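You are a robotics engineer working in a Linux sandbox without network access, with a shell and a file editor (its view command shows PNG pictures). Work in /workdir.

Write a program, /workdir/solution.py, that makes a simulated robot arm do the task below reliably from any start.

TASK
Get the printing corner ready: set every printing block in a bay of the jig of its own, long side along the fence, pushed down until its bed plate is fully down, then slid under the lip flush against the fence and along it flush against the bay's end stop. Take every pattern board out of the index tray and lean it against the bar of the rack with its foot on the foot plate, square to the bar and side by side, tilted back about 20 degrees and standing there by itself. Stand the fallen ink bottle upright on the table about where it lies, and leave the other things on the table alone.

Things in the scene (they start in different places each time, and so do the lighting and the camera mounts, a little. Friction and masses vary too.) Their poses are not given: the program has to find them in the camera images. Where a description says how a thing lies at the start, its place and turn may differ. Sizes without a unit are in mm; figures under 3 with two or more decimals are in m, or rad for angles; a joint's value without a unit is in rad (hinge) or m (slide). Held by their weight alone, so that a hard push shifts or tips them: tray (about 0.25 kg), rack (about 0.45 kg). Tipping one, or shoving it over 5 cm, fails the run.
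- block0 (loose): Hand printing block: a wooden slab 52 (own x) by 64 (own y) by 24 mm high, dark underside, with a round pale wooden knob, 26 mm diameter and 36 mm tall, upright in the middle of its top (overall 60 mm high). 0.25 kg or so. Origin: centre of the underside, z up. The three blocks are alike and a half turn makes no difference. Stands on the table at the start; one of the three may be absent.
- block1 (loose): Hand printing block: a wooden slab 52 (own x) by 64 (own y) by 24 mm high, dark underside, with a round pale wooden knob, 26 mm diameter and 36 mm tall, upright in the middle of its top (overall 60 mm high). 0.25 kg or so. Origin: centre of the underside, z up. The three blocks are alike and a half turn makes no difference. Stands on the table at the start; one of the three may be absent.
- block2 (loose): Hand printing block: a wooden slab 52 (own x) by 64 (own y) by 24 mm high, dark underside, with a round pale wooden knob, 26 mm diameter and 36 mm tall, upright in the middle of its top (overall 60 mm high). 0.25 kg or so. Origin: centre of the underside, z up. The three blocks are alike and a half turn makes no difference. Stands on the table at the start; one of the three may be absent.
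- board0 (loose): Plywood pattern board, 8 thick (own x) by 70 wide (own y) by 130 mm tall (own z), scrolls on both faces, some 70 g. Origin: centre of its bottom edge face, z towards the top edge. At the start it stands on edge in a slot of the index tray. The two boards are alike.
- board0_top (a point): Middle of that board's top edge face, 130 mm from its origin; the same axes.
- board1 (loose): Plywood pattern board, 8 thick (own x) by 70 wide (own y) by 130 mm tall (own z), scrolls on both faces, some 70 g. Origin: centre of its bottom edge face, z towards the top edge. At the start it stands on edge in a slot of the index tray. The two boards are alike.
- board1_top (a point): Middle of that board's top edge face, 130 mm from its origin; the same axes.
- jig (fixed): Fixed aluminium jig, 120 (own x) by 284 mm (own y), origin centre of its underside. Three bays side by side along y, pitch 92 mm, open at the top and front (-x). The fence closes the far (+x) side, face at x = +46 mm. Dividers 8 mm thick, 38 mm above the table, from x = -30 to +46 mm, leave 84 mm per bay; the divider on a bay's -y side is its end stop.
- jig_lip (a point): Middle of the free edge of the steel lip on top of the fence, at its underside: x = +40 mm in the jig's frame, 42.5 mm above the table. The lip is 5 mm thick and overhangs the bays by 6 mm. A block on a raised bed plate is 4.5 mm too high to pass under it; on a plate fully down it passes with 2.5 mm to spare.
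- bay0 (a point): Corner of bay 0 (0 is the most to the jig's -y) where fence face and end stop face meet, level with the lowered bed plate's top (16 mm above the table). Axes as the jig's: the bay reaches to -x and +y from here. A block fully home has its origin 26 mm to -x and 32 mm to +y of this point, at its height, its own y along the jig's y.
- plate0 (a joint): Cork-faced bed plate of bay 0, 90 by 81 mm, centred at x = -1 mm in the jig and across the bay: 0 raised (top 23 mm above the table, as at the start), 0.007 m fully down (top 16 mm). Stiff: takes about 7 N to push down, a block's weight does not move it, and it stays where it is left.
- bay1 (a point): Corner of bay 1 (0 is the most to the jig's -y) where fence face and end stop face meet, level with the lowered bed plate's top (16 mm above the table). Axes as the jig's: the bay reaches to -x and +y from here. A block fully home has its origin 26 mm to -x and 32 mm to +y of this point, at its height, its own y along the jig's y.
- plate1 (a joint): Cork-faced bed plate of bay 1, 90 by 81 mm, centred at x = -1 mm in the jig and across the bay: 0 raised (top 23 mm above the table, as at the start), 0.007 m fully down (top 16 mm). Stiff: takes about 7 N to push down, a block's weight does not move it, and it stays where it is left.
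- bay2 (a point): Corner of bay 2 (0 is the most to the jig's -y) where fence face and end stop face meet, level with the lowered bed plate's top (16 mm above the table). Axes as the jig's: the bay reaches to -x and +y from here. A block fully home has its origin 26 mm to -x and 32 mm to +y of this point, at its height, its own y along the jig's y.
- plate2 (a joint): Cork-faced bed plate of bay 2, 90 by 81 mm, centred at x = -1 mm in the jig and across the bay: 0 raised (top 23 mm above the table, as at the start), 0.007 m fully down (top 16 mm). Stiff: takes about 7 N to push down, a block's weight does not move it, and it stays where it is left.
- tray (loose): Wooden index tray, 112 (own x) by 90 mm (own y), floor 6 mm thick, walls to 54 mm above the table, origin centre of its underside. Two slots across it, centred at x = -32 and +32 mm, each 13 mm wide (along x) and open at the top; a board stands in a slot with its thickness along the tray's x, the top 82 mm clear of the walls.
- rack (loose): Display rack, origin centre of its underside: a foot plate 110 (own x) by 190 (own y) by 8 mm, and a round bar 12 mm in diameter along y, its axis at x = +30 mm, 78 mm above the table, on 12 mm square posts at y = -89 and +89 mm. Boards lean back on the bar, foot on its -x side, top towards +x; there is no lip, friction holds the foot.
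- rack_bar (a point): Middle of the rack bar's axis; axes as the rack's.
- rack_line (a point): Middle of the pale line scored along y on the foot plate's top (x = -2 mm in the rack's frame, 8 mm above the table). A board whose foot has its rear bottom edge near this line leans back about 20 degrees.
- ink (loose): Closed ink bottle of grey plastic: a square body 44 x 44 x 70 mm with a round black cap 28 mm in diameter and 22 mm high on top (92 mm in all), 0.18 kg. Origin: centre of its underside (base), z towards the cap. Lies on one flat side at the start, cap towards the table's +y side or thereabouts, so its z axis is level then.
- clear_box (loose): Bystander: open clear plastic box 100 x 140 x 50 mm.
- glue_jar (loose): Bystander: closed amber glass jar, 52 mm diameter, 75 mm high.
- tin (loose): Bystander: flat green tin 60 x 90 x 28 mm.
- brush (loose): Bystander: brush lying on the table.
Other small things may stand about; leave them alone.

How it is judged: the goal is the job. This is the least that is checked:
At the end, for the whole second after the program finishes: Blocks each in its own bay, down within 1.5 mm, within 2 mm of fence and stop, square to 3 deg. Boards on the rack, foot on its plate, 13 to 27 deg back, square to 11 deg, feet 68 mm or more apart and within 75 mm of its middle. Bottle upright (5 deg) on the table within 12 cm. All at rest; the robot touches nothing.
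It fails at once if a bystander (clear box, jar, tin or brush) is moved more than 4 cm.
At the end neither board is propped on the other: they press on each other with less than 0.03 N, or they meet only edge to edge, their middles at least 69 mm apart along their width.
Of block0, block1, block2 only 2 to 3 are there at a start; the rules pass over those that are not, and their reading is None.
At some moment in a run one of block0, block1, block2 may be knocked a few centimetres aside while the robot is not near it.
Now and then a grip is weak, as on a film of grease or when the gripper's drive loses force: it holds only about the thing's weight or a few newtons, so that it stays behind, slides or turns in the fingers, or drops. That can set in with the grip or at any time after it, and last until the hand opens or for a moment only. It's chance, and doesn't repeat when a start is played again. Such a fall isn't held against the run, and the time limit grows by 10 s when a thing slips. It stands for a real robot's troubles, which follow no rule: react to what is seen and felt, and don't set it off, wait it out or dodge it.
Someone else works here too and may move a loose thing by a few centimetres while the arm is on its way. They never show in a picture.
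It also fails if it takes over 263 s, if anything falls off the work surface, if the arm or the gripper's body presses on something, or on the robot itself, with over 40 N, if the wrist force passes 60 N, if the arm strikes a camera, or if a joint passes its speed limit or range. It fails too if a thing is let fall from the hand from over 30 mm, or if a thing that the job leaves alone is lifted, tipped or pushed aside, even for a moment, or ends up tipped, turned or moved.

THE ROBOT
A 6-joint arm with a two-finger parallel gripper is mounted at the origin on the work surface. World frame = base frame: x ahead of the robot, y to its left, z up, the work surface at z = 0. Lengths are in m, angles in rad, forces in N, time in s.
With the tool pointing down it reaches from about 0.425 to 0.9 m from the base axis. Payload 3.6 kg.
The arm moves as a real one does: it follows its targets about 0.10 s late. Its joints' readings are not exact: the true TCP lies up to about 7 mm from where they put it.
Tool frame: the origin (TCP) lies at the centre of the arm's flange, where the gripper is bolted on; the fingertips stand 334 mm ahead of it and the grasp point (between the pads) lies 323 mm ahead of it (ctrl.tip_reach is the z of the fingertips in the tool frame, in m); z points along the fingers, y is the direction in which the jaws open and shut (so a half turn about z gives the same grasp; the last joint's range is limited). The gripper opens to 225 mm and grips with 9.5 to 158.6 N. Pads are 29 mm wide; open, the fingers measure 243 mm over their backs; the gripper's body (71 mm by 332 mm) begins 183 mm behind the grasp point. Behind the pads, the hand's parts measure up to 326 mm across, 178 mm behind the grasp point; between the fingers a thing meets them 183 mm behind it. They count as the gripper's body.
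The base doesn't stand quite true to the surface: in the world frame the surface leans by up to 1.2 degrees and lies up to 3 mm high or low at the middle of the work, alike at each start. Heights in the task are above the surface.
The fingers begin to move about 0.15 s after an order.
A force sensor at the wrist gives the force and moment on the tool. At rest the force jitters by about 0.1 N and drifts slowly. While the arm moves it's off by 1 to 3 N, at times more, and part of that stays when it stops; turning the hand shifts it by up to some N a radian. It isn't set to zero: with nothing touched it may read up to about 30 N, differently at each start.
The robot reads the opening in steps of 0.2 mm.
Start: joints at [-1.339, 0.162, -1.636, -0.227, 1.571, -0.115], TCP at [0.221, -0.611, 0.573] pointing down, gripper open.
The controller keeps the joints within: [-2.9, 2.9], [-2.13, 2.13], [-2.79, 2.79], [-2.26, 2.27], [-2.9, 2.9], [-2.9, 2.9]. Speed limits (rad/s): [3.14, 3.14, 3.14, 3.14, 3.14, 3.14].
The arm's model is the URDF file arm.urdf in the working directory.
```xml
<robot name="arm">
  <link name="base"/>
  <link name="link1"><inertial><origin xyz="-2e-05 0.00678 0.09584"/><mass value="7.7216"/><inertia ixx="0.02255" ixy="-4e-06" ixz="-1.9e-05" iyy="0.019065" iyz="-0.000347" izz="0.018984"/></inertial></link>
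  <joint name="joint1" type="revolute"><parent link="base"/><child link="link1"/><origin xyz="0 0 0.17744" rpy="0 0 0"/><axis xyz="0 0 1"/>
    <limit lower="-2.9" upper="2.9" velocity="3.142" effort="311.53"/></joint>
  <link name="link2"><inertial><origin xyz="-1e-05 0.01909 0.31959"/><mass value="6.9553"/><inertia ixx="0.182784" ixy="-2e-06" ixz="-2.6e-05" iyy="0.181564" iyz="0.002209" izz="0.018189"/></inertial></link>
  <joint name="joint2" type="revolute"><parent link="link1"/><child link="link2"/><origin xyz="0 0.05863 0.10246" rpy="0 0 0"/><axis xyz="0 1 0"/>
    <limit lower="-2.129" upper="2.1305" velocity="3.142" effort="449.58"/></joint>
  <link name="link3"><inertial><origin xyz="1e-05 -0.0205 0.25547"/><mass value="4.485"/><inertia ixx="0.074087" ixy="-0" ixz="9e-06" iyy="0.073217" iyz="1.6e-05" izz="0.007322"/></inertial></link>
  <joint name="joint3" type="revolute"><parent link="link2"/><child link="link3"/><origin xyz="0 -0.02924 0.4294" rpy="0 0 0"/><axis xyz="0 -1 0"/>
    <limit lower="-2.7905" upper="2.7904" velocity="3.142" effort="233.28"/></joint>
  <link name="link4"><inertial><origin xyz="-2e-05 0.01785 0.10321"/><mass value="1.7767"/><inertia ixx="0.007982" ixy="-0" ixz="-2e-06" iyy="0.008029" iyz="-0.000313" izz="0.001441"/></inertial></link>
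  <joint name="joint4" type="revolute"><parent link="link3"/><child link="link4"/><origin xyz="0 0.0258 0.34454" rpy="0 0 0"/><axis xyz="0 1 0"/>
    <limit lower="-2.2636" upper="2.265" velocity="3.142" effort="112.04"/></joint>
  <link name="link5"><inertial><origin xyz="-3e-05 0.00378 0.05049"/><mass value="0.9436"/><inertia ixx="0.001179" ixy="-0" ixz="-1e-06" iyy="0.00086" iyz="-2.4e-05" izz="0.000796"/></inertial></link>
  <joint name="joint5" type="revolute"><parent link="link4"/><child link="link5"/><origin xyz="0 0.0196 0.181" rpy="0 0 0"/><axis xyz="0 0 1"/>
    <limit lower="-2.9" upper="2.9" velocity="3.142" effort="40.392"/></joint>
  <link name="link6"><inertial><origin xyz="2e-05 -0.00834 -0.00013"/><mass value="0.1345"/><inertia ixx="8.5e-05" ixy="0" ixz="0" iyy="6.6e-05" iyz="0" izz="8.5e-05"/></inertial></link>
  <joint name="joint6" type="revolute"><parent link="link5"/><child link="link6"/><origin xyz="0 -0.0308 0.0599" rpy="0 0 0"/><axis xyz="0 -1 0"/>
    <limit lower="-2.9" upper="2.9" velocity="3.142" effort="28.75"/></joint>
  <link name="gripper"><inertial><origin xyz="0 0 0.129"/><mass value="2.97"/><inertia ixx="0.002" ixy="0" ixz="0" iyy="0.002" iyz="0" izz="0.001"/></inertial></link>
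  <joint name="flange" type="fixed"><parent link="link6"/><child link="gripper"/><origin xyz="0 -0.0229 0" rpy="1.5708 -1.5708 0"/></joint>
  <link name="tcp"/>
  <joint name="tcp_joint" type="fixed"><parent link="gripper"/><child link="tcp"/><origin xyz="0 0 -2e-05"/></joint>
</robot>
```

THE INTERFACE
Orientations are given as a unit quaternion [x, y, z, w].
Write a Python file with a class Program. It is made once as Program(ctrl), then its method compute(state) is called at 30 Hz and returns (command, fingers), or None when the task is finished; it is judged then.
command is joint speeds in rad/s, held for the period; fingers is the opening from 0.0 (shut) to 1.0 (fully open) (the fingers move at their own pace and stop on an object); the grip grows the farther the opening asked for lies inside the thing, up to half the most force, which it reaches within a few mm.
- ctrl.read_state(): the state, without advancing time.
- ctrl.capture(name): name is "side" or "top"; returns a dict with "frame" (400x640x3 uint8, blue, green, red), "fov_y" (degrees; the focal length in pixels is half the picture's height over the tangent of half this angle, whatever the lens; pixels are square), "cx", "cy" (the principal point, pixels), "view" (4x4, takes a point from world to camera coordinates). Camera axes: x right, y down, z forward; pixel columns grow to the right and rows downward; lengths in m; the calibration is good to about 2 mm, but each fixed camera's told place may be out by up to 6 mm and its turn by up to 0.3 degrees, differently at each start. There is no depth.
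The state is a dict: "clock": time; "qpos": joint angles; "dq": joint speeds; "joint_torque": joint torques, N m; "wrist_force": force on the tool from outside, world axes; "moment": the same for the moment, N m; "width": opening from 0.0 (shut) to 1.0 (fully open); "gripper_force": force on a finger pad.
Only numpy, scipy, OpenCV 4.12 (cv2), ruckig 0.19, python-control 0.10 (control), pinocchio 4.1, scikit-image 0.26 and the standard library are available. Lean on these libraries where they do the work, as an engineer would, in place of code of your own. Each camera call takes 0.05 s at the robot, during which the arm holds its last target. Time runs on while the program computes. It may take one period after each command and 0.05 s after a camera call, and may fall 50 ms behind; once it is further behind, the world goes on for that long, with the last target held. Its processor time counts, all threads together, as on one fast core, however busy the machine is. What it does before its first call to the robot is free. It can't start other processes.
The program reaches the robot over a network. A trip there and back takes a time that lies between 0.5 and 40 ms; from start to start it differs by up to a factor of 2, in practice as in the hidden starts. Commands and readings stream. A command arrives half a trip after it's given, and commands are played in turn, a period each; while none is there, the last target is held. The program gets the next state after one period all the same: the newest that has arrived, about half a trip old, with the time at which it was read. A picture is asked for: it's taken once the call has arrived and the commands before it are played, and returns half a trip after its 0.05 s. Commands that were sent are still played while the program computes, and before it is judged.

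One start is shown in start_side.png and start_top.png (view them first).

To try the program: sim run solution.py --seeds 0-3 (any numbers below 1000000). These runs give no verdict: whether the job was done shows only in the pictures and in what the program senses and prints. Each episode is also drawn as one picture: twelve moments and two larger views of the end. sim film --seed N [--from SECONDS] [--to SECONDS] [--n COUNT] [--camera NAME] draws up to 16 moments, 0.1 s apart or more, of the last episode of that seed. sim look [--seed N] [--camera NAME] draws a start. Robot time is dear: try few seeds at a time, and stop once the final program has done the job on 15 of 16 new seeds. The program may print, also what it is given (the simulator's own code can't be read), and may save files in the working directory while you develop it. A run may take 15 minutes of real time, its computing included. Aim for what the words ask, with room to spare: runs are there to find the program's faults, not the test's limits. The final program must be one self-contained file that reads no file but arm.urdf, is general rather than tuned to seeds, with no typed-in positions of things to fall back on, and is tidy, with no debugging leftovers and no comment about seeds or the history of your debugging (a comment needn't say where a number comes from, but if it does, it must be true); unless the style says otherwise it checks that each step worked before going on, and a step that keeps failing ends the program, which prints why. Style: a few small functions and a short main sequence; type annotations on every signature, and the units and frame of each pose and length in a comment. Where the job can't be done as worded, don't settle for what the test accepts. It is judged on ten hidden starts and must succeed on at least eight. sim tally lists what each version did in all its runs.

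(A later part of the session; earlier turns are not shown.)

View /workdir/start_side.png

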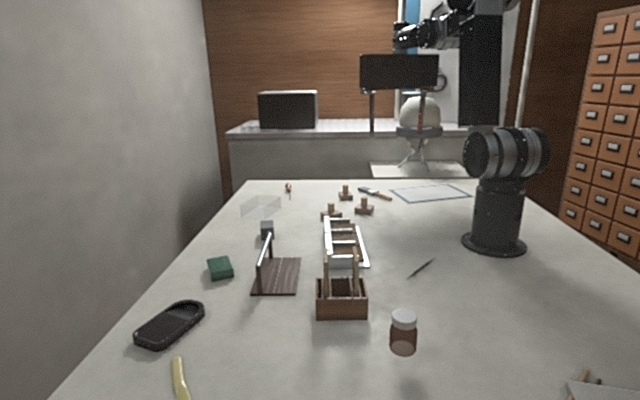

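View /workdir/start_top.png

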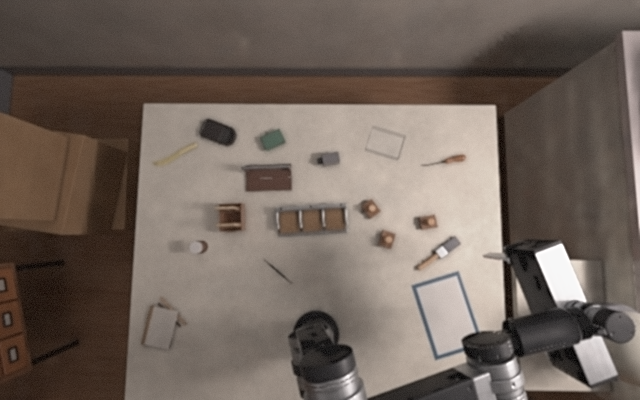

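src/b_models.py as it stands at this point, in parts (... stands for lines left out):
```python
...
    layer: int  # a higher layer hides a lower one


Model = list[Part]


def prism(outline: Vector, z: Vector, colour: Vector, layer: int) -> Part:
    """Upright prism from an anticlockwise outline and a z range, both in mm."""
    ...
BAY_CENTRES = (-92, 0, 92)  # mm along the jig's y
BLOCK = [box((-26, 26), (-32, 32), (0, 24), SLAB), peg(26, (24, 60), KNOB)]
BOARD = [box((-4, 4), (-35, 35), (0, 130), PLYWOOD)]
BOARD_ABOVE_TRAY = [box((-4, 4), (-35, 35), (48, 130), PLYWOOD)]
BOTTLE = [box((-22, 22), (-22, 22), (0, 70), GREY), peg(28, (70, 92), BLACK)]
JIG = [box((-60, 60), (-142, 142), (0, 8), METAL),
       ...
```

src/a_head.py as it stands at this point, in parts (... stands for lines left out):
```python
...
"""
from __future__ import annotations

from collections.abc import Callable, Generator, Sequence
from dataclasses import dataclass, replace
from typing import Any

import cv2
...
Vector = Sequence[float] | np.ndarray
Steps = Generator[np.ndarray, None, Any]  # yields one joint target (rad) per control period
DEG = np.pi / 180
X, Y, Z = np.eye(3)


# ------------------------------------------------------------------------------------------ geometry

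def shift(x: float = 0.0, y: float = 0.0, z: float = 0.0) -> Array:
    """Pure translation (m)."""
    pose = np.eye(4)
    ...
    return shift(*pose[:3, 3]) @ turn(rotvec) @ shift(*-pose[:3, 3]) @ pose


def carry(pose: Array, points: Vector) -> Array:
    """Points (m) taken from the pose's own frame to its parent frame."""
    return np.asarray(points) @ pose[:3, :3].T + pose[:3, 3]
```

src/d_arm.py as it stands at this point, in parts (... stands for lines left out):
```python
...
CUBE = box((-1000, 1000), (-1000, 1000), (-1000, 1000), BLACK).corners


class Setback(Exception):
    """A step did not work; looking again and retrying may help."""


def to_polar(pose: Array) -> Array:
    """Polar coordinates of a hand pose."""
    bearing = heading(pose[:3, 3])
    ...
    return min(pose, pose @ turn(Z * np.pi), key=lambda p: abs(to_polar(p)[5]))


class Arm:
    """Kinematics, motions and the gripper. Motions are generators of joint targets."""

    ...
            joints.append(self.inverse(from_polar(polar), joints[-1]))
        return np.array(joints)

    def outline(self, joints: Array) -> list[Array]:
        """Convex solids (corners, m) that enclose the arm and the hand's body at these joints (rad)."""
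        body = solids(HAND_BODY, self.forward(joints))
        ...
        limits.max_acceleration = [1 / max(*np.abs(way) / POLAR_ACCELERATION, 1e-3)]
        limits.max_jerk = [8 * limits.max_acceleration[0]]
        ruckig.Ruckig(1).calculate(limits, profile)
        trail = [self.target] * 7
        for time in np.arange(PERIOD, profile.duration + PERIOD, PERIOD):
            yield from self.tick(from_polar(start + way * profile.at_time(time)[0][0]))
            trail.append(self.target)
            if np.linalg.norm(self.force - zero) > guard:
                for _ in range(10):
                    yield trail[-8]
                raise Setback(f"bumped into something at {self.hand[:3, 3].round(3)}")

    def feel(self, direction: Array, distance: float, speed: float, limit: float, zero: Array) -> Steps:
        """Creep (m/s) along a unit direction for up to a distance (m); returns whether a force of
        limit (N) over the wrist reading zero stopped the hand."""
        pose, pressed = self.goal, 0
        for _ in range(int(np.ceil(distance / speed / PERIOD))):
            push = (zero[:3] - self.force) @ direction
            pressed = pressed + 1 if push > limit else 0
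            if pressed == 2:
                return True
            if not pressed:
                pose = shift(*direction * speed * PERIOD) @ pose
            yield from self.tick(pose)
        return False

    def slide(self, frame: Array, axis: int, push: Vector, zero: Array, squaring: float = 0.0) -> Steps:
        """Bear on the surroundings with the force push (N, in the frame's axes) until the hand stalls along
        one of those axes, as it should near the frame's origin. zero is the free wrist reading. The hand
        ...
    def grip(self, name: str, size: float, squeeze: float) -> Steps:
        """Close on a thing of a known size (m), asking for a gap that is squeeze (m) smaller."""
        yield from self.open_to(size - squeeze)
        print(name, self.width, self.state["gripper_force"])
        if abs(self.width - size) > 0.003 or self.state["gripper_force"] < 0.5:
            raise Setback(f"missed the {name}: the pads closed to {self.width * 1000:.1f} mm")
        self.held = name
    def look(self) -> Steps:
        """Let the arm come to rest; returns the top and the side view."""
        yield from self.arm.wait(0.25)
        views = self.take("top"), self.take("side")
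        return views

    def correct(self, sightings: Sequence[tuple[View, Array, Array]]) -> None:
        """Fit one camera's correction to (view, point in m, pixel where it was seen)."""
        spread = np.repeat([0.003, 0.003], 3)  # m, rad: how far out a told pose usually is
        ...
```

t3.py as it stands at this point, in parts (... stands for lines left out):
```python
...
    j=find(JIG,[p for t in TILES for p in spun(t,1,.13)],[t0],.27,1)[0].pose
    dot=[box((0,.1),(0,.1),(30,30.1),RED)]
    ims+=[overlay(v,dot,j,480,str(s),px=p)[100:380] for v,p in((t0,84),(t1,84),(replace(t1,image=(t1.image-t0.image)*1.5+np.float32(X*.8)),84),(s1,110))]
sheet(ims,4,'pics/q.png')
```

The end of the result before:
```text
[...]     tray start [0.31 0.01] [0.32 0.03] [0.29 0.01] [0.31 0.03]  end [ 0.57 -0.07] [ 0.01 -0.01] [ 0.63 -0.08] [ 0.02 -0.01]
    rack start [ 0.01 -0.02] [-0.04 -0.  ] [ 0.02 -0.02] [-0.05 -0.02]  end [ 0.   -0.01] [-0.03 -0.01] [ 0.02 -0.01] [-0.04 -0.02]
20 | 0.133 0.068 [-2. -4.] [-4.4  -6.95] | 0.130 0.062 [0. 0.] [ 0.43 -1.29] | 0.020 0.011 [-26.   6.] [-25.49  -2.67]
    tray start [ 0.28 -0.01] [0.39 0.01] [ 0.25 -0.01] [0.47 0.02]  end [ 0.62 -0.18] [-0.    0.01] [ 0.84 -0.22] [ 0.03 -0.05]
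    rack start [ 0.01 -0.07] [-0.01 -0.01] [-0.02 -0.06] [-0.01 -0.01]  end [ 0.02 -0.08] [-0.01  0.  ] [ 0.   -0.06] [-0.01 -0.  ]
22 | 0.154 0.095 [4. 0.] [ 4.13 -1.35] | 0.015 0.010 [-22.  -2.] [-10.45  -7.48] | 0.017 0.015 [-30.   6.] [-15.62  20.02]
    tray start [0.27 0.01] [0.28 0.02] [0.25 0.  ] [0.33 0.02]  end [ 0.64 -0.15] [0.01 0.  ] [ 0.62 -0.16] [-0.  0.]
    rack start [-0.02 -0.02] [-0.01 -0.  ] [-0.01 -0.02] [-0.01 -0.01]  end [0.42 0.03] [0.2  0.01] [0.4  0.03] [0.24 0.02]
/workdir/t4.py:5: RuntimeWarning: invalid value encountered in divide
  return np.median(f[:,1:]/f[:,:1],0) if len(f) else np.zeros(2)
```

```bash
cd /workdir; python - <<'E'
import re
p='src/b_models.py';s=open(p).read()
s=s.replace('''BOARD_ABOVE_TRAY = [box((-4, 4), (-35, 35), (48, 130), PLYWOOD)]''','''BOARD_HEAD = [box((-4, 4), (-35, 35), (85, 130), PLYWOOD)]''')
s=s.replace('''BOARD = [''','''BLOCK_CROSSWISE = [box((-32, 32), (-26, 26), (0, 24), SLAB), peg(26, (24, 60), KNOB)]
KNOB_TOP = [peg(26, (59.9, 60), KNOB)]
BOARD = [''',1)
s=s.replace('''Model = list[Part]
''','''Model = list[Part]
Thing = tuple[Model, Array]  # a model and its pose
''')
open(p,'w').write(s)

p='src/c_vision.py';s=open(p).read()
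a=s.index("def to_features");b=s.index("def solids");s=s[:a]+s[b:]
s=s.replace('''[0, 0, 0, 0, 0, 0.03]])
''','''[0, 0, 0, 0, 0, 0.03]])
ANY_WAY = np.diag([0.002, 0.002, 0.002, 0.04, 0.04, 0.03])
''')
s=s.replace('''    def project(self''','''    @property
    def across(self) -> Array:
        """The two freedoms that shift a thing across the picture."""
        return np.c_[0.002 * self.camera[:2, :3], np.zeros((2, 3))]

    def project(self''')
s=s.replace("    misfit: float = 0.0  #","    misfit: float  #")
s=s.replace('''def likeness(model: Model, pose: Array, view: View) -> float:
    """Correlation of the picture with the model's expected look, marked down where contrast is lacking."""''','''def likeness(model: Model, pose: Array, view: View, if_hidden: float = 0.0) -> float:
    """Correlation of the picture with the model's expected look, marked down where contrast is lacking."""''').replace('''0.3 * near.sum() + 4:
        return 0.0''','''0.5 * near.sum() + 4:
        return if_hidden''')
s=s.replace('''    return Sighting(pose, likeness(model, pose, views[0]), sum(t[2] for t in terms))''','''    first = likeness(model, pose, views[0])
    score = 0.6 * first + 0.4 * likeness(model, pose, views[-1], 0.9 * first)
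    return Sighting(pose, score, sum(t[2] for t in terms))


def landmark(model: Model, pose: Array, view: View) -> tuple[View, Array, Array]:
    """For calibration: the view, the middle (m) of a thing of known pose, and the pixel where that is seen."""
    rough = refine(model, pose, [view], 2 * view.across).pose
    return view, middle(model, pose), view.project(middle(model, refine(model, rough, [view], view.across).pose))''')
s=s.replace("        middle = corners.mean(0)","        centre = corners.mean(0)").replace("view.project(middle) + slid, middle[2]) - middle)","view.project(centre) + slid, centre[2]) - centre)")
s=s.replace("return [swivel(pose, Z * angle) for","return [swivel(pose, Z * angle) for")
s+='''def unobstructed(views: Sequence[View], point: Array, things: Sequence[Thing]) -> list[View]:
    """The top view without the things, and the side view without those that are nearer than a point (m)."""
    top, side = views
    nearer = [t for t in things if np.linalg.norm(middle(*t) - side.eye) < np.linalg.norm(point - side.eye)]
    return [view.behind([s for thing in hide for s in solids(*thing)]) for view, hide in ((top, things), (side, nearer))]


def shows_plywood(model: Model, pose: Array, views: Sequence[View]) -> bool:
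    """Whether the model's outline is filled with the boards' hue, which is yellower than the other woods."""
    hues = []
    for view in views:
        window = view.window(np.vstack(solids(model, pose)), 1)
        pixels = view.image[window][render(model, pose, view, window).sum(2) * view.clear[window] > 0.8]
        if len(pixels) > 8:
            hues.append(np.median(pixels[:, 1:] / (pixels[:, :1] + 1e-3), axis=0))
    warmth, greenness = np.reshape(hues, (-1, 2)).T
    return bool(hues) and warmth.min() > 0.12 and np.mean(greenness / warmth) > -0.11


def find_knob(pose: Array, offsets: Array, top: View) -> Array | None:
    """The block pose shifted onto a knob top seen at one of the offsets (m, block frame), if there is one."""
    yellowness = soften(top.image @ np.float32([0.3, 0.6, 0.9]), 0.7) / (soften(top.image[..., 0], 8) + 1e-3)
    angles = np.arange(12) * np.pi / 6
    ring = np.c_[np.cos(angles), np.sin(angles), np.zeros(12)]
    inner, outer = (cv2.remap(yellowness, np.float32(top.project(carry(pose, offsets[:, None] + 0.06 * Z + r * ring))),
                              None, cv2.INTER_LINEAR) for r in (0.008, 0.018))
    contrast = np.quantile(inner - outer, 0.25, axis=1)
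    if contrast.max() < 0.05:
        return None
    return refine(KNOB_TOP, pose @ shift(*offsets[contrast.argmax()]), [top], ON_TABLE[:2]).pose


def bare_spot(top: View, near: Array, room: float) -> Array:
    """The point (m) in easy reach, nearest to another, that has bare table for room (m) all round."""
    pitch = 0.004
    grid = np.moveaxis(np.mgrid[0.1:0.9:pitch, -0.7:0.7:pitch, 0:1][..., 0], 0, -1)
    pixels = np.float32(top.project(grid))
    image, clear = (cv2.remap(a, pixels, None, cv2.INTER_LINEAR) for a in (soften(top.image, 1), top.clear))
    smooth = np.abs(image[..., 0] - soften(image[..., 0], 3)) < 0.02
    bare = smooth & (np.abs(image[..., 1:]).max(2) < 0.1) & (image[..., 0] > 0.55) & (clear > 0.9)
    free = pitch * cv2.distanceTransform(np.uint8(bare), cv2.DIST_L2, 5)
    radius = np.linalg.norm(grid, axis=2)
    spots = grid[(free > room) & (radius > 0.48) & (radius < 0.72) & (grid[..., 0] > 0.25)]
    if not len(spots):
        raise Setback("there is no bare spot on the table to put a thing down on")
    return spots[np.linalg.norm(spots - near, axis=1).argmin()]


'''
a=s.index("def nudge");b=s.index("def normal_equations");nudge=s[a:b];s=s[:a]+s[b:]
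a=s.index("def middle");b=s.index("def find(");mid=s[a:b];s=s[:a]+s[b:]
a=s.index("def solids");b=s.index("def render(");sol=s[a:b];s=s[:a]+s[b:]
open(p,'w').write(s)
open('src/b_models.py','a').write(sol+mid+'''def clearance(points: Array, things: Sequence[Thing]) -> float:
    """A lower bound on the distance (m) from the points (m) to the things; negative if one is inside."""
    least = np.inf
    for model, pose in things:
        local = carry(np.linalg.inv(pose), points)
        for part in model:
            offsets = np.sum(part.normals * part.corners[[face[0] for face in part.faces]], axis=1)
            least = min(least, (local @ part.normals.T - offsets).max(1).min())
    return least


''')
p='src/a_head.py';s=open(p).read()
s=s.replace("def carry(",nudge+"def carry(").replace('''X, Y, Z = np.eye(3)
''','''X, Y, Z = np.eye(3)


class Setback(Exception):
    """A step did not work; looking again and retrying may help."""
''').replace("from collections.abc import Callable, Generator, Sequence","from collections import Counter\nfrom collections.abc import Generator, Sequence").replace("from typing","from itertools import product\nfrom typing")
open(p,'w').write(s)

p='src/d_arm.py';s=open(p).read()
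s=s.replace('''class Setback(Exception):
    """A step did not work; looking again and retrying may help."""


''','')
s=s.replace('''class Arm:''','''def hand_points(pose: Array, gap: float) -> Array:
    """Points (m) along the fingers' backs and under the hand's body, with the pads a gap (m) apart."""
    backs = product((-0.015, 0, 0.015), (-gap / 2 - 0.01, gap / 2 + 0.01), np.linspace(-0.18, 0, 19))
    body = product((-0.036, 0.036), np.linspace(-0.166, 0.166, 12), (-0.19, -0.23))
    return carry(pose, [*backs, *body])


class Arm:''')
s=s.replace('''    def outline(''','''    def reaches(self, pose: Array) -> bool:
        """Whether the hand can get to a pose with the wrist well above the table and its clutter."""
        try:
            self.forward(self.route(pose)[-1])
        except Setback:
            return False
        return self.data.oMi[4].translation[2] > 0.21

    def outline(''')
s=s.replace('''        trail = [self.target] * 7
''','''        trail, pressed = [self.target] * 8, 0
''').replace('''            if np.linalg.norm(self.force - zero) > guard:
''','''            pressed = pressed + 1 if np.linalg.norm(self.force - zero) > guard else 0
            if pressed == 2:
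''').replace("trail[-8]","trail[-9]")
s=s.replace('''    def feel(''','''    def rise(self, height: float, speed: float = 0.3) -> Steps:
        """Go straight up until the fingertips are at least this high (m)."""
        yield from self.move(shift(z=max(height - self.goal[2, 3], 0)) @ self.goal, speed)

    def feel(''')
a=s.index("    def feel(");b=s.index("    def slide(")
s=s[:a]+'''    def feel(self, direction: Array, distance: float, speed: float, limit: float, zero: Array) -> Steps:
        """Creep (m/s) along a unit direction for up to a distance (m); returns whether a force of
        limit (N) over the free wrist reading zero stopped the hand."""
        pose, pressed = self.goal, 0
        while distance > 0 or pressed:
            pressed = pressed + 1 if (zero[:3] - self.force) @ direction > limit else 0
            if pressed == 3:
                return True
            if not pressed:
                pose = shift(*direction * speed * PERIOD) @ pose
                distance -= speed * PERIOD
            yield from self.tick(pose)
        return False

'''+s[b:]
s=s.replace('''        print(name, self.width, self.state["gripper_force"])\n''','')
s=s.replace('''    def grip(''','''    def ease_open(self, gap: float) -> Steps:
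        """Let go slowly, so that the thing settles against the pads instead of falling; gap in m."""
        self.held = None
        for self.gap in np.arange(self.gap, min(gap, self.gap + 0.014), 0.01 * PERIOD):
            yield from self.tick()
        yield from self.open_to(gap)

    def grip(''')
s=s.replace('''        views = self.take("top"), self.take("side")
        return views
''','''        views = [self.take("top"), self.take("side")]
        return views

    def corrected(self, view: View) -> View:
        pass
''')
a=s.index("        views = [self.take(");
s=s[:a]+'''        return [self.take("top"), self.take("side")]

    def correct(self, view: View, landmarks: Sequence[tuple[View, Array, Array]]) -> View:
        """Fit the correction of a view's camera to landmarks seen without it; returns the corrected view."""
        spread, noise = 0.003, 0.4  # how far out a told pose (m, rad) and a landmark (px) usually are

        def misses(error: Array) -> Array:
            camera = nudge(np.eye(4), error * spread) @ view.camera
            return np.array([replace(view, camera=camera).project(point) - pixel for _, point, pixel in landmarks])

        error = least_squares(lambda e: np.r_[misses(e).ravel() / noise, e], np.zeros(6), loss="soft_l1").x
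        if np.median(np.linalg.norm(misses(error), axis=1)) > 1.5:
            raise Setback(f"the {view.name} camera cannot be brought to agree with the arm")
        self.correction[view.name] = nudge(np.eye(4), error * spread)
        return replace(view, camera=self.correction[view.name] @ view.camera)


'''
s=s.replace("tuple[View, Array, Array]","tuple[Array, Array]").replace("for _, point, pixel","for point, pixel")
open(p,'w').write(s)
p='src/c_vision.py';s=open(p).read()
s=s.replace("tuple[View, Array, Array]","tuple[Array, Array]").replace("For calibration: the view, the middle","For calibration: the middle").replace("return view, middle(","return middle(")
open(p,'w').write(s)
E
rm src/e_task.py
cat > src/e_scene.py <<'E'
# --------------------------------------------------------------------------------------------- scene

SLOTS = (0.032, -0.032)  # m along the tray's x
PLACES = (-0.041, 0.041)  # m along the rack's y: where the boards go
LEAN = 18 * DEG  # on the upright side of 20 degrees, as only friction holds a board's foot
LYING = turn(Y * np.pi / 2)  # a fallen thing: own z level along x, own x down
SEARCH_TILES = [shift(0.55, y) for y in (-0.35, 0, 0.35)]  # together they cover the surface within reach
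TILE_RADIUS = 0.27  # m
BAY_OFFSETS = np.mgrid[-0.09:0.007:0.002, -0.016:0.037:0.002, 0:1].reshape(3, -1).T  # m from a block's home
BLOCK_SCORE = 0.66  # least match that counts as a block


def sweep(rest: Array, span: float, pitch: float) -> list[Array]:
    """Guesses in every search tile for a thing resting like this, turned every pitch across a span (degrees)."""
    return [pose for tile in SEARCH_TILES for pose in spun(tile @ rest, span * DEG, pitch * DEG)]


def best(name: str, sightings: Sequence[Sighting], least: float = 0.55) -> Array:
    """The pose of the best sighting, provided that it scores well enough."""
    sighting = max(sightings, key=lambda s: s.score, default=None)
    if sighting is None or sighting.score < least:
        raise Setback(f"cannot see the {name}")
    return sighting.pose


def leaning_pose(place: float) -> Array:
    """Pose, in the rack's frame, of a board that leans on the bar at a place (m) along it."""
    foot = 0.030 - 0.070 * np.tan(LEAN) - 0.006 / np.cos(LEAN)
    return shift(foot, place, 0.008) @ turn(Y * LEAN) @ shift(-0.004)


def is_upright(pose: Array) -> bool:
    """Whether a thing's own z points up rather than sideways."""
    return bool(pose[2, 2] > 0.8)


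class Scene:
    """Where everything was last seen or left."""

    def __init__(self, top: View) -> None:
        self.jig = best("jig", find(JIG, sweep(np.eye(4), 90, 7.5), [top], TILE_RADIUS, 1))
        top = top.behind(solids(JIG, self.jig))
        self.rack = best("rack", find(RACK, sweep(np.eye(4), 120, 10), [top], TILE_RADIUS, 2))
        top = top.behind(solids(RACK, self.rack))
        self.slots = list(SLOTS)  # those with a board in them
        self.tray = best("tray", find(tray_with_boards(SLOTS), sweep(np.eye(4), 180, 10), [top], TILE_RADIUS, 2))
        self.leaning: dict[float, Array] = {}  # place -> board pose in the rack's frame
        self.strays: list[Array] = []  # boards that are neither in the tray nor properly on the rack
        self.foot_hint = np.zeros(3)  # m: the foot of a fallen board is its end nearer to this point
        self.bottle: Array | None = None
        self.bottle_spot = np.zeros(3)  # m: middle of the bottle when first seen
        self.block_count = 0  # 0 until they have been counted
        self.loose: list[Array] = []  # blocks on the table
        self.in_bay: dict[int, Array] = {}  # blocks in the jig, taken to be square to it
        self.seated: dict[int, float] = {}  # bays whose block was felt to be home -> leeway (m) of the check by eye

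    def home(self, bay: int) -> Array:
        """Pose of a block that is fully home in a bay."""
        return self.jig @ shift(0.020, BAY_CENTRES[bay] / 1000 - 0.010, 0.016)

    def things(self, without: Array | None = None) -> list[Thing]:
        """Everything known, leaving out the thing whose pose is given."""
        things = [(JIG, self.jig), (RACK, self.rack), (tray_with_boards(self.slots), self.tray), (BOTTLE, self.bottle)]
        things += [(BLOCK, pose) for pose in (*self.loose, *self.in_bay.values())]
        things += [(BOARD, pose) for pose in (*self.strays, *(self.rack @ p for p in self.leaning.values()))]
        return [(model, pose) for model, pose in things if pose is not None and pose is not without]

    def survey(self, views: Sequence[View]) -> None:
        """Look for everything afresh, in pictures taken with the arm out of the way."""
        self.strays, self.loose = [], []
        self.see_tray(views)
        self.see_rack(views)
        self.see_boards(views)
        self.see_bottle(views)
        self.see_bays(views[0])
        self.see_loose_blocks(views)

    def see_tray(self, views: Sequence[View]) -> Array:
        """Find the tray near where it was, and which slots hold a board; returns its pose."""
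        guesses = spun(self.tray, 60 * DEG, 10 * DEG)
        pose = best("tray", find(tray_with_boards(self.slots), guesses, views[:1], 0.07, 1), 0.45)
        self.slots = [x for x in SLOTS if shows_plywood(BOARD_HEAD, pose @ shift(x, 0, 0.006), views)]
        views = unobstructed(views, pose[:3, 3], self.things(self.tray))
        self.tray = refine(tray_with_boards(self.slots), pose, views).pose
        return self.tray

    def see_rack(self, views: Sequence[View]) -> Array:
        """Find the rack near where it was; returns its pose."""
        top = unobstructed(views, self.rack[:3, 3], self.things(self.rack))[0]
        found = find(RACK, spun(self.rack, 60 * DEG, 10 * DEG), [top], 0.07, 1)
        self.rack = best("rack", [*found, refine(RACK, self.rack, [top])], 0.3)
        return self.rack

    def see_boards(self, views: Sequence[View]) -> None:
        """Measure the boards that lean on the rack, and search for those that have fallen."""
        self.leaning = {}
        freedoms = np.vstack([ON_TABLE, np.r_[0, 0, 0, 0.02 * self.rack[:3, 1]]])
        places = [y for y in PLACES if shows_plywood(BOARD_HEAD, self.rack @ leaning_pose(y), views[:1])]
        for place in reversed(places):
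            guess = self.rack @ leaning_pose(place)
            pose = refine(BOARD, guess, unobstructed(views, guess[:3, 3], self.things(self.rack)), freedoms).pose
            on_rack = relative(self.rack, pose)
            skew, lean, _ = Rotation.from_matrix(on_rack[:3, :3]).as_euler("ZYX", degrees=True)
            if abs(skew) < 9 and 14 < lean < 26 and abs(on_rack[1, 3] - place) < 0.02:
                self.leaning[place] = on_rack
            else:
                self.strays.append(pose)
        missing = 2 - len(self.slots) - len(places)
        if missing > 0:
            self.strays += self.fallen_boards(views)[:missing]

    def fallen_boards(self, views: Sequence[View]) -> list[Array]:
        """Poses of boards that lie more or less flat, on the table or on something else."""
        standing = [self.rack @ p for p in self.leaning.values()] + [self.tray @ shift(x, 0, 0.006) for x in self.slots]
        top = views[0].behind([solid for pose in standing for solid in solids(BOARD, pose)])
        by_hue = replace(top, image=top.image * np.float32([0.1, 1, 1]) + np.float32(0.9 * X))
        poses = []
        for rough in find(BOARD_CENTRED, sweep(shift(z=0.004) @ LYING, 180, 10), [by_hue], TILE_RADIUS, 6):
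            if not shows_plywood(BOARD_CENTRED, rough.pose, [top]):
                continue
            centre = rough.pose[:3, 3]
            raised = [shift(*top.ground(top.project(centre), z) - centre) @ rough.pose for z in (0.008, 0.03, 0.056)]
            fit = min((refine(BOARD_CENTRED, pose, [top, views[1]], ANY_WAY) for pose in raised), key=lambda s: s.misfit)
            pose = refine(BOARD_CENTRED, fit.pose, [top, views[1]], ANY_WAY).pose
            if (self.foot_hint - pose[:3, 3])[:2] @ pose[:2, 2] > 0:
                pose = pose @ turn(X * np.pi)
            poses.append(pose @ shift(z=-0.065))
        return poses

    def see_bottle(self, views: Sequence[View]) -> Array:
        """Find the bottle: at first anywhere with its cap towards +y, later near where it was; returns its pose."""
        lying, others = shift(z=0.022) @ LYING, self.things(self.bottle)
        if self.bottle is None:
            views = [unobstructed(views, np.zeros(3), others)[0], views[1]]
            self.bottle = best("bottle", find(BOTTLE, sweep(turn(Z * np.pi / 2) @ lying, 180, 15), views, TILE_RADIUS, 4))
            self.bottle_spot = middle(BOTTLE, self.bottle)
        else:
            spot = shift(*middle(BOTTLE, self.bottle)[:2])
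            views = unobstructed(views, spot[:3, 3], others)
            rests = spun(spot @ lying, 2 * np.pi, 15 * DEG), spun(spot, np.pi / 2, 15 * DEG)
            found = [sighting for guesses in rests for sighting in find(BOTTLE, guesses, views, 0.12, 2)]
            self.bottle = best("bottle", [*found, refine(BOTTLE, self.bottle, views)], 0.5)
        return self.bottle

    def see_bays(self, top: View) -> None:
        """Find the knobs in the jig; a block that has left its corner no longer counts as seated."""
        knobs = {bay: find_knob(self.home(bay), BAY_OFFSETS, top) for bay in range(3)}
        self.in_bay = {bay: pose for bay, pose in knobs.items() if pose is not None and self.block_count}
        self.seated = {bay: leeway for bay, leeway in self.seated.items()
                       if bay in self.in_bay and apart(self.in_bay[bay], self.home(bay)) < leeway}

    def standing_blocks(self, views: Sequence[View], guesses: Sequence[Array], radius: float) -> list[Sighting]:
        """Blocks standing on the table within about radius (m) of the guesses, best first."""
        others = [thing for thing in self.things() if not any(thing[1] is pose for pose in self.loose)]
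        rough = find(BLOCK, guesses, unobstructed(views, np.zeros(3), others)[:1], radius, 4)
        blocks = []
        for one in rough:
            neighbours = [(BLOCK, s.pose) for s in rough if s is not one and s.score > BLOCK_SCORE]
            seen = unobstructed(views, one.pose[:3, 3], others + neighbours)
            both_ways = [refine(BLOCK, one.pose @ turn(Z * angle), seen) for angle in (0, np.pi / 2)]
            blocks.append(min(both_ways, key=lambda s: s.misfit))
        return sorted((s for s in blocks if s.score > BLOCK_SCORE), key=lambda s: -s.score)

    def see_loose_blocks(self, views: Sequence[View]) -> None:
        """Find all blocks outside the jig; if some are unaccounted for, look for them lying on a side."""
        standing = self.standing_blocks(views, sweep(np.eye(4), 180, 15), TILE_RADIUS)
        self.loose = [s.pose for s in standing[:3 - len(self.in_bay)]]
        seen = len(self.loose) + len(self.in_bay)
        self.block_count = max(self.block_count, seen, 2)
        if seen < self.block_count:
            views = [unobstructed(views, np.zeros(3), self.things())[0], views[1]]
            found = [sighting for model, height in ((BLOCK, 0.026), (BLOCK_CROSSWISE, 0.032))
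                     for sighting in find(model, sweep(shift(z=height) @ LYING, 360, 15), views, TILE_RADIUS, 2)]
            self.loose.append(best("missing block", found, 0.72))

    def see_next_block(self, views: Sequence[View]) -> Array:
        """Find the first loose block again, near where it was; returns its pose."""
        found = self.standing_blocks(views, spun(self.loose[0], np.pi, 15 * DEG), 0.1)
        self.loose[0] = best("block", sorted(found, key=lambda s: apart(s.pose, self.loose[0]))[:1])
        return self.loose[0]


E
sed -i 's/^BOARD_HEAD = /BOARD_CENTRED = [box((-4, 4), (-35, 35), (-65, 65), PLYWOOD)]\n&/' src/b_models.py
sed -i 's/import Generator, Sequence/import Callable, Generator, Sequence/' src/a_head.py
cat > src/f_task.py <<'E'
# ---------------------------------------------------------------------------------------------- task

TRAVEL_HEIGHT = 0.175  # m: fingertips clear of everything on the table
PARK = from_polar([0.65, -1.22, 0.24, 0, 0, 0])  # out of both cameras' way
SHOW_POSES = [from_polar(polar) for polar in (  # spread over the work, fingers in sight of both cameras
    (0.57, -0.72, 0.19, 0.52, 0, 1.1), (0.72, -0.35, 0.19, 0.6, 0, 1.1),
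    (0.70, 0.15, 0.21, -0.65, 0, -1.1), (0.58, 0.75, 0.21, -0.52, 0, -1.1))]
# Grasps are hand poses in the thing's own frame.
KNOB_GRASP = shift(z=0.036) @ HAND_DOWN  # jaws along the long side; fingertips pass over the jig's lip
FACE_GRASP = shift(z=0.096) @ turn(Z * np.pi / 2) @ HAND_DOWN  # on a board's faces; fingertips above the bar
MAX_SETBACKS = 4  # per job


@dataclass(frozen=True)
class Grip:
    """How the pads close on a thing; all in m."""
    name: str
    size: float  # of the thing between the pads
    squeeze: float  # how much less than that is asked for
    gap: float  # opening before and after


KNOB_GRIP = Grip("block", 0.026, 0.0016, 0.044)
BOTTLE_GRIP = Grip("bottle", 0.044, 0.0012, 0.062)
FACE_GRIP = Grip("board", 0.008, 0.001, 0.036)
EDGE_GRIP = Grip("board", 0.070, 0.002, 0.082)


def lying_grasp(along: float, below: float, tilt: float) -> Array:
    """Grasp of a LYING thing: fingertips along its own z and below its axis (m), hand tilted (rad) towards its top."""
    return shift(below, 0, along) @ turn(Y * (np.pi / 2 + tilt))


def stances(spot: Array, facing: float) -> list[Array]:
    """Upright poses on the table at a spot (m), ever farther turned from a heading (rad)."""
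    turns = sorted(np.arange(-180, 180, 30) * DEG, key=abs)
    return [shift(*spot[:2]) @ turn(Z * (facing + angle)) for angle in turns]


class Program:
    """Runs the job as one generator that is advanced once per control period."""

    def __init__(self, ctrl: Any) -> None:
        self.arm = Arm(ctrl.tip_reach)
        self.cameras = Cameras(ctrl, self.arm)
        self.scene: Scene
        self.overview: View  # latest top view with the arm out of the way
        self.picked_at = np.eye(4)  # hand pose of the latest grasp
        self.seatings: Counter[int] = Counter()  # tries per bay since a block was put into it
        self.steps = self.main()

    def compute(self, state: dict[str, Any]) -> tuple[Array, float] | None:
        """Joint speeds (rad/s) and finger opening (0 to 1) for this period, or None at the end."""
        arm = self.arm
        arm.sense(state)
        try:
            target = next(self.steps)
        except StopIteration:
            return None
        except Setback as reason:
            print(f"Giving up: {reason}.")
            return None
        speeds = (target - arm.target) / PERIOD
        speeds /= max(1.0, np.abs(speeds).max() / 2.5)
        arm.target = arm.target + speeds * PERIOD
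        return speeds, arm.gap / FULL_GAP

    def main(self) -> Steps:
        """Do the next job until a look at the whole table shows that none is left."""
        yield from self.calibrate()
        setbacks: Counter[str] = Counter()
        while True:
            name, steps = self.next_job() or ("final check", self.inspect())
            try:
                yield from steps
                if name == "final check" and not self.next_job():
                    print(f"Done: {self.scene.block_count} blocks home, both boards on the rack, bottle upright.")
                    return
            except Setback as reason:
                print(f"Setback with the {name}: {reason}.")
                yield from self.back_off()
                setbacks[name] += 1
                if setbacks[name] > MAX_SETBACKS:
                    raise Setback(f"the {name} keeps failing: {reason}") from reason
                self.stale = True

    def next_job(self) -> tuple[str, Steps] | None:
        """The name and the steps of the first job still to do."""
        scene = self.scene
        if self.stale:
            return "survey", self.inspect()
        if not is_upright(scene.bottle):
            return "bottle", self.stand_bottle()
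        if len(scene.leaning) < 2:
            return "board", self.rescue_board() if scene.strays or not scene.slots else self.fetch_board()
        for bay in scene.in_bay.keys() - scene.seated.keys():
            return "block", self.reseat_block(bay)
        if scene.loose:
            return "block", self.fetch_block()
        return None

    # Looking

    def calibrate(self) -> Steps:
        """Show the fingers to the cameras to line these up with the arm, then find everything."""
        top, side = yield from self.cameras.look()
        marks = {"top": [], "side": []}
        self.arm.gap = 0.11
        for pose in SHOW_POSES:
            yield from self.arm.move(pose)
            yield from self.arm.wait(0.1)
            for view in (yield from self.cameras.look()):
                marks[view.name].append(landmark(fingers(self.arm.width), self.arm.hand, view))
        self.overview = top = self.cameras.correct(top, marks["top"])
        self.scene = scene = Scene(top)
        scene.survey([top, self.cameras.correct(side, marks["side"])])
        for model, pose in scene.things(scene.jig):
            marks["side"].append(landmark(model, pose, unobstructed([top, side], pose[:3, 3], scene.things(pose))[1]))
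        self.cameras.correct(side, marks["side"])

    def inspect(self) -> Steps:
        """Park the arm and survey the table."""
        yield from self.arm.move(PARK)
        views = yield from self.cameras.look()
        self.overview, self.stale = views[0], True
        self.scene.survey(views)
        self.stale = False

    def lookout(self, thing: Thing, hand: Array) -> Array:
        """A hand pose close beside the given one, at a safe height, from which the arm does not hide the thing."""
        corners = np.vstack(solids(*thing))
        blank = replace(self.overview, clear=np.ones_like(self.overview.clear))
        area = 1 - blank.behind([np.vstack([corners + 0.02 * way for way in (X, -X, Y, -Y)])]).clear
        radius, bearing, height, _, _, twist = to_polar(hand)
        outwards, radial = np.copysign(1, bearing), np.copysign(np.pi / 2, twist)
        options = product(((0.06, 0.25), (0.09, 0.45), (0.14, 0.45), (0.22, 0.45), (0.35, 0.45)),
                          (twist, radial), (outwards, -outwards))
        for (aside, roll), twist, side in options:
            roll = 0 if self.arm.held else -side * roll
            pose = from_polar([radius, bearing + side * aside / radius, max(height, TRAVEL_HEIGHT), roll, 0, twist])
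            if self.arm.reaches(pose):
                clear = blank.behind(self.arm.outline(self.arm.route(pose)[-1])).clear
                if np.sum(area * clear) > 0.95 * area.sum():
                    return pose
        raise Setback("the arm is in the camera's way")

    def look_closely(self, thing: Thing, grasp: Array, see: Callable[[Sequence[View]], Array]) -> Steps:
        """Stop just short of a thing and find it again, until it is where it was expected; returns its pose."""
        model, pose = thing
        for _ in range(3):
            yield from self.arm.move(self.lookout((model, pose), least_twist(pose @ grasp)))
            views = yield from self.cameras.look()
            half, front = 500 * self.arm.width + 12, (40, 110) if self.arm.held else (17, 2)
            hand = solids([box((-front[0], front[0]), (-half, half), (-190, front[1]), BLACK)], self.arm.hand)
            expected, pose = pose, see([view.behind(hand) for view in views])
            if apart(expected, pose) < 0.02:
                return pose
        raise Setback("it keeps moving")

    # Handling

    def choose(self, pose: Array, grasps: Sequence[Array], ends: Sequence[Array], gap: float) -> tuple[Array, Array] | None:
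        """The first grasp and end pose for a thing with which the hand reaches, and has room, at both ends."""
        others = self.scene.things(pose)

        def works(hand: Array) -> bool:
            return clearance(hand_points(hand, gap), others) > 0 and self.arm.reaches(hand)

        either_way = [grasp @ turn(Z * angle) for grasp in grasps
                      for angle in sorted((0, np.pi), key=lambda a: abs(to_polar(pose @ grasp @ turn(Z * a))[5]))]
        usable = [grasp for grasp in either_way if works(pose @ grasp)]
        return next(((grasp, end) for end in ends for grasp in usable if works(end @ grasp)), None)

    def roomy(self, grip: Grip, hand: Array, pose: Array) -> Grip:
        """The grip, opened less wide if the fingers would come near a neighbour of the thing at a pose."""
        for gap in np.linspace(grip.gap, grip.size + 0.006, 5):
            if clearance(hand_points(hand, gap), self.scene.things(pose)) > 0.004:
                break
        return replace(grip, gap=gap)

    def pick(self, hand: Array, grip: Grip, creep: float = 0.0) -> Steps:
        """Come down to a hand pose and close; within creep (m) of it, feel for the surface and stop on that."""
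        arm = self.arm
        arm.gap = grip.gap
        yield from arm.move(shift(z=max(0.15 - hand[2, 3], 0.06)) @ hand)
        if abs(arm.width - grip.gap) > 0.003:
            yield from arm.open_to(grip.gap)
        yield from arm.move(shift(z=0.045) @ hand, 0.2, 15)
        yield from arm.move(shift(z=creep) @ hand, 0.06, 10)
        zero = yield from arm.settle()
        yield from arm.feel(-Z, 1.5 * creep, 0.002, 2, zero)
        yield from arm.grip(grip.name, grip.size, grip.squeeze)
        self.picked_at = arm.hand

    def put_down(self, hand: Array, direction: Array, slack: float, gap: float) -> Steps:
        """Lower what is held along a direction until it lands, which is due at a hand pose but comes up to
        slack (m) sooner if it has slid in the fingers; then open to a gap (m)."""
        yield from self.arm.move(shift(*-slack * direction) @ hand, 0.12, 12)
        zero = yield from self.arm.settle()
        if not (yield from self.arm.feel(direction, slack - 0.005, 0.009, 2, zero)):
            yield from self.arm.feel(direction, 0.011, 0.004, 2, zero)
        yield from self.arm.ease_open(gap)

    def transfer(self, pose: Array, grasps: Sequence[Array], ends: Sequence[Array], grip: Grip, lift: float,
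                 creep: float = 0.0) -> Steps:
        """Move a thing to one of the end poses on the table, lifting it by lift (m); returns the pose taken."""
        plan = self.choose(pose, grasps, ends, grip.size + 0.006)
        if plan is None:
            raise Setback(f"no way to get at the {grip.name}")
        grasp, end = plan
        yield from self.pick(pose @ grasp, self.roomy(grip, pose @ grasp, pose), creep)
        yield from self.arm.move(shift(z=lift) @ pose @ grasp, 0.2)
        yield from self.arm.move(shift(z=lift) @ end @ grasp)
        yield from self.put_down(end @ grasp, -Z, 0.025, self.roomy(grip, end @ grasp, pose).gap)
        yield from self.arm.rise(TRAVEL_HEIGHT, 0.15)
        return end

    def back_off(self) -> Steps:
        """After a setback: put back what is still held, let go and rise."""
        arm = self.arm
        try:
            if arm.held:
                above = shift(z=0.14) @ self.picked_at
                yield from arm.rise(above[2, 3])
                yield from arm.move(above)
                yield from self.put_down(self.picked_at, -Z, 0.055, arm.width + 0.006)
        except Setback as reason:
            print(f"Could not put it back: {reason}.")
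            if arm.held:
                raise
        yield from arm.open_to(arm.width + 0.014)
        yield from arm.rise(TRAVEL_HEIGHT, 0.15)

    # The bottle

    def stand_bottle(self) -> Steps:
        """Take the bottle with the hand tilted towards its cap, and tilt the hand the other way to stand it up."""
        scene = self.scene
        self.arm.gap = BOTTLE_GRIP.gap
        grasps = [lying_grasp(0.030, 0.005, tilt * DEG) for tilt in (42, 35, 50)]
        pose = yield from self.look_closely((BOTTLE, scene.bottle), grasps[0], scene.see_bottle)
        if is_upright(pose):
            return
        here = middle(BOTTLE, pose)
        spot = here if np.linalg.norm(here - scene.bottle_spot) < 0.06 else scene.bottle_spot
        spots = [spot + 0.012 * way for way in (0 * X, X, -X, Y, -Y)]
        spot = max(spots, key=lambda point: min(clearance(point[None], scene.things(pose)), 0.06))
        scene.bottle = yield from self.transfer(pose, grasps, stances(spot, heading(pose[:3, 2])), BOTTLE_GRIP, 0.035)

    # The boards

    def fetch_board(self) -> Steps:
        """Draw a board out of the tray by its faces and lean it on the rack."""
        scene = self.scene
        self.arm.gap = FACE_GRIP.gap
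        slot = scene.slots[0]
        standing = shift(slot, 0, 0.006)
        tray = (tray_with_boards(scene.slots), scene.tray)
        pose = (yield from self.look_closely(tray, standing @ FACE_GRASP, scene.see_tray)) @ standing
        if slot not in scene.slots:
            raise Setback("it is no longer in its slot")
        yield from self.pick(least_twist(pose @ FACE_GRASP), FACE_GRIP)
        scene.slots.remove(slot)
        upright = scene.rack @ leaning_pose(0)
        yield from self.lean_board(relative(upright, least_twist(upright @ FACE_GRASP)), FACE_GRIP)

    def rescue_board(self) -> Steps:
        """Bring a stray board to the rack; if the arm cannot raise it as it lies, first lay it down another way."""
        scene = self.scene
        if not scene.strays:
            raise Setback("one board is nowhere to be seen")
        pose, end = scene.strays[0], scene.rack @ leaning_pose(self.free_place())
        if is_upright(pose):
            grip, creep, grasps = FACE_GRIP, 0.0, [FACE_GRASP]
        else:
            grip, creep = EDGE_GRIP, 0.007
            grasps = [lying_grasp(along, 0.001 - 0.0145 * np.sin(tilt), tilt)
                      for along in (0.105, 0.06) for tilt in np.array([48, 38, 28]) * DEG]
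        plan = self.choose(pose, grasps, [end], grip.size)
        if plan:
            yield from self.pick(pose @ plan[0], grip, creep)
            scene.strays.pop(0)
            yield from self.lean_board(plan[0], grip)
        else:
            spot = bare_spot(self.overview, 0.5 * pose[:3, 3], 0.085)
            ends = [stance @ shift(-0.065, 0, 0.004) @ LYING for stance in stances(spot, heading(spot) + 1.0)]
            yield from self.transfer(pose, [lying_grasp(0.065, 0.001, 0)], ends, EDGE_GRIP, 0.15, creep)
            scene.foot_hint, self.stale = ends[0][:3, 3], True

    def free_place(self) -> float:
        """The next place (m along the rack) without a board."""
        return next(place for place in PLACES if place not in self.scene.leaning)

    def lean_board(self, grasp: Array, grip: Grip) -> Steps:
        """Carry the held board to the rack, stand it on the plate with its back at the bar, and let go."""
        arm, scene, place = self.arm, self.scene, self.free_place()
        in_rack, lift = leaning_pose(place) @ grasp, shift(z=0.145)
        try:
            yield from arm.move(lift @ arm.goal, 0.15)
            yield from arm.rise((lift @ in_rack)[2, 3] - 0.01)
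            rack = yield from self.look_closely((RACK, scene.rack), lift @ in_rack, scene.see_rack)
            hand, downwards = rack @ in_rack, -(rack @ leaning_pose(place))[:3, 2]
            before_bar = shift(*-0.008 * rack[:3, 0] - 0.036 * downwards) @ hand
            yield from arm.move(shift(z=0.11) @ before_bar)
            yield from arm.move(before_bar, 0.15, 12)
            yield from self.put_down(hand, downwards, 0.032, self.roomy(grip, hand, rack).gap)
        finally:
            scene.foot_hint = (arm.hand @ np.linalg.inv(grasp))[:3, 3]
        scene.foot_hint = carry(rack, -0.15 * X)  # a board that slides off the bar goes foot first
        scene.leaning[place] = leaning_pose(place)
        yield from arm.move(shift(*-0.05 * downwards) @ arm.goal, 0.1)
        yield from arm.rise(TRAVEL_HEIGHT)

    # The blocks

    def fetch_block(self) -> Steps:
        """Take the first loose block to the farthest bay that is needed, and seat it."""
        arm, scene = self.arm, self.scene
        arm.gap = KNOB_GRIP.gap
        pose = scene.loose[0]
        if is_upright(pose):
            pose = yield from self.look_closely((BLOCK, pose), KNOB_GRASP, scene.see_next_block)
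        if not is_upright(pose) or not arm.reaches(least_twist(pose @ KNOB_GRASP)):
            yield from self.restand_block(pose)
            return
        yield from self.pick(least_twist(pose @ KNOB_GRASP), KNOB_GRIP)
        empty = [bay for bay in range(3) if bay not in scene.in_bay]
        bay = sorted(empty, key=lambda b: apart(scene.home(b), pose))[:len(scene.loose)][-1]
        scene.loose.pop(0)
        self.seatings[bay] = 0
        yield from arm.move(shift(z=0.11) @ arm.goal)
        yield from arm.move(shift(z=0.094) @ self.entry(bay))
        yield from arm.move(shift(z=0.028) @ self.entry(bay), 0.12, 12)
        yield from self.seat_block(bay, (yield from arm.settle()))

    def restand_block(self, pose: Array) -> Steps:
        """Stand a block on a bare spot: one that lies on its side, or is awkward for a hand pointing straight down."""
        if is_upright(pose):
            facing = heading(pose[:3, 0])
            radial = turn(Z * (heading(pose[:3, 3]) - facing))
            grasps = [radial @ KNOB_GRASP @ turn(Y * tilt * DEG) for tilt in (0, -20, 20)]
        else:
            facing = heading(pose[:3, 2])
            grasps = [lying_grasp(0.039, 0.008, tilt * DEG) for tilt in (45, 35, 25)]
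        spot = bare_spot(self.overview, pose[:3, 3], 0.07)
        yield from self.transfer(pose, grasps, stances(spot, facing), KNOB_GRIP, 0.11)
        self.stale = True

    def entry(self, bay: int) -> Array:
        """Hand pose that holds a block on a bay's lowered plate, clear of the lip and of both dividers."""
        return least_twist(self.scene.home(bay) @ shift(-0.016, 0.010) @ KNOB_GRASP)

    def reseat_block(self, bay: int) -> Steps:
        """Seat a block that is in a bay but not home; if that has been tried, take it out for a fresh start."""
        arm, pose = self.arm, self.scene.in_bay[bay]
        yield from self.pick(shift(z=0.004) @ least_twist(pose @ KNOB_GRASP), KNOB_GRIP)
        yield from arm.move(shift(z=0.0065) @ self.entry(bay), 0.02, 30)
        yield from arm.move(shift(z=0.010) @ self.entry(bay), 0.02, 30)
        if self.seatings[bay] < 2:
            yield from self.seat_block(bay, (yield from arm.settle()))
            return
        hand = least_twist(shift(*bare_spot(self.overview, pose[:3, 3], 0.07)) @ KNOB_GRASP)
        yield from arm.move(shift(z=0.094) @ self.entry(bay), 0.1)
        yield from arm.move(shift(z=0.11) @ hand)
        yield from self.put_down(hand, -Z, 0.025, KNOB_GRIP.gap)
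        yield from arm.rise(TRAVEL_HEIGHT)
        self.stale = True

    def seat_block(self, bay: int, zero: Array) -> Steps:
        """Press the held block and its plate down, then slide it to the fence and along to the end stop.
        zero is the wrist reading with the block hanging free."""
        arm, scene = self.arm, self.scene
        corner = scene.home(bay) @ shift(z=KNOB_GRASP[2, 3])  # where the fingertips should end up
        self.seatings[bay] += 1
        try:
            for speed, force in ((0.008, 5), (0.004, 17)):
                if not (yield from arm.feel(-Z, arm.goal[2, 3] - corner[2, 3] + 0.0055, speed, force, zero)):
                    raise Setback("the block slid in the fingers while the plate was pressed")
            yield from arm.slide(corner, 0, (14, 0, -5), zero, 0.2)
            yield from arm.slide(corner, 1, (7, -12, -5), zero)
            miss = relative(corner, arm.hand)[:2, 3]
            if miss[0] < -0.002 or abs(miss[1]) > 0.005:
                raise Setback(f"the block stopped {(1000 * miss).round(1)} mm from the corner of bay {bay}")
        finally:
            arm.held = None  # it stands on the plate now, so a setback must not carry it back
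        yield from arm.open_to(KNOB_GRIP.gap)
        scene.in_bay[bay] = scene.home(bay)
        scene.seated[bay] = 0.0045 if self.seatings[bay] == 1 else 0.007
        yield from arm.rise(TRAVEL_HEIGHT)
E
sed -i 's/^        self.picked_at = np.eye(4).*/        self.stale = False  # whether the scene must be surveyed before going on\n&/' src/f_task.py
cat > t5.py <<'E'
from plot import *
import dev
_r=dev.refine;LOG=[]
def rf(m,p,v,*a):
    r=_r(m,p,v,*a)
    if len(v)==2 and (m is BLOCK or m is BOTTLE): LOG.append(f"{'B' if m is BLOCK else 'I' if r.pose[2,2]<.5 else 'U'}({r.pose[0,3]:.2f},{r.pose[1,3]:.2f}) {r.score:.2f}"+(f" m{r.misfit:.3f}" if m is BLOCK else ''))
    return r
dev.refine=rf
def flush(*a): print(*a,' '.join(LOG));LOG.clear()
ims=[]
for s in sys.argv[1:]:
    L,S=load(s);cor={x[1]:x[4] for x in S}
    V=lambda x:view_of((*x[:4],cor[x[1]]))
    t0,s0=map(V,S[:2]);t=time.time();sc=Scene(t0);sc.survey([t0,s0]);flush(s,'start',len(sc.loose),sc.slots,round(time.time()-t,1))
    sc.slots=[];sc.leaning={y:leaning_pose(y) for y in PLACES};sc.bottle=shift(*middle(BOTTLE,sc.bottle)[:2])@turn(Z*heading(sc.bottle[:3,2]));sc.foot_hint=carry(sc.rack,-.15*X)
    t1,s1=map(V,S[-2:])
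    try: sc.survey([t1,s1])
    except Setback as e: print('SETBACK',e)
    flush('   end',len(sc.loose),list(sc.in_bay),sc.slots,[round(np.arcsin(p[0,2])/DEG,1) for p in sc.leaning.values()],[(p[:3,3]*1e3,p[2,:3]) for p in sc.strays],is_upright(sc.bottle),bare_spot(t1,sc.jig[:3,3],.07))
    for p in sc.strays: ims+=[overlay(v,BOARD,p,300,s) for v in(t1,s1)]
if ims: sheet(ims,6,'pics/q.png')
E
python t5.py 1a 3a 6a 7a 12a 13a 14a 20a 22a
```

```text
Traceback (most recent call last):
  File "/workdir/t5.py", line 14, in <module>
    t0,s0=map(V,S[:2]);t=time.time();sc=Scene(t0);sc.survey([t0,s0]);flush(s,'start',len(sc.loose),sc.slots,round(time.time()-t,1))
                                        ~~~~~^^^^
  File "<string>", line 758, in __init__
  File "<string>", line 378, in find
  File "<string>", line 378, in <genexpr>
TypeError: Sighting.__init__() missing 1 required positional argument: 'misfit'
```

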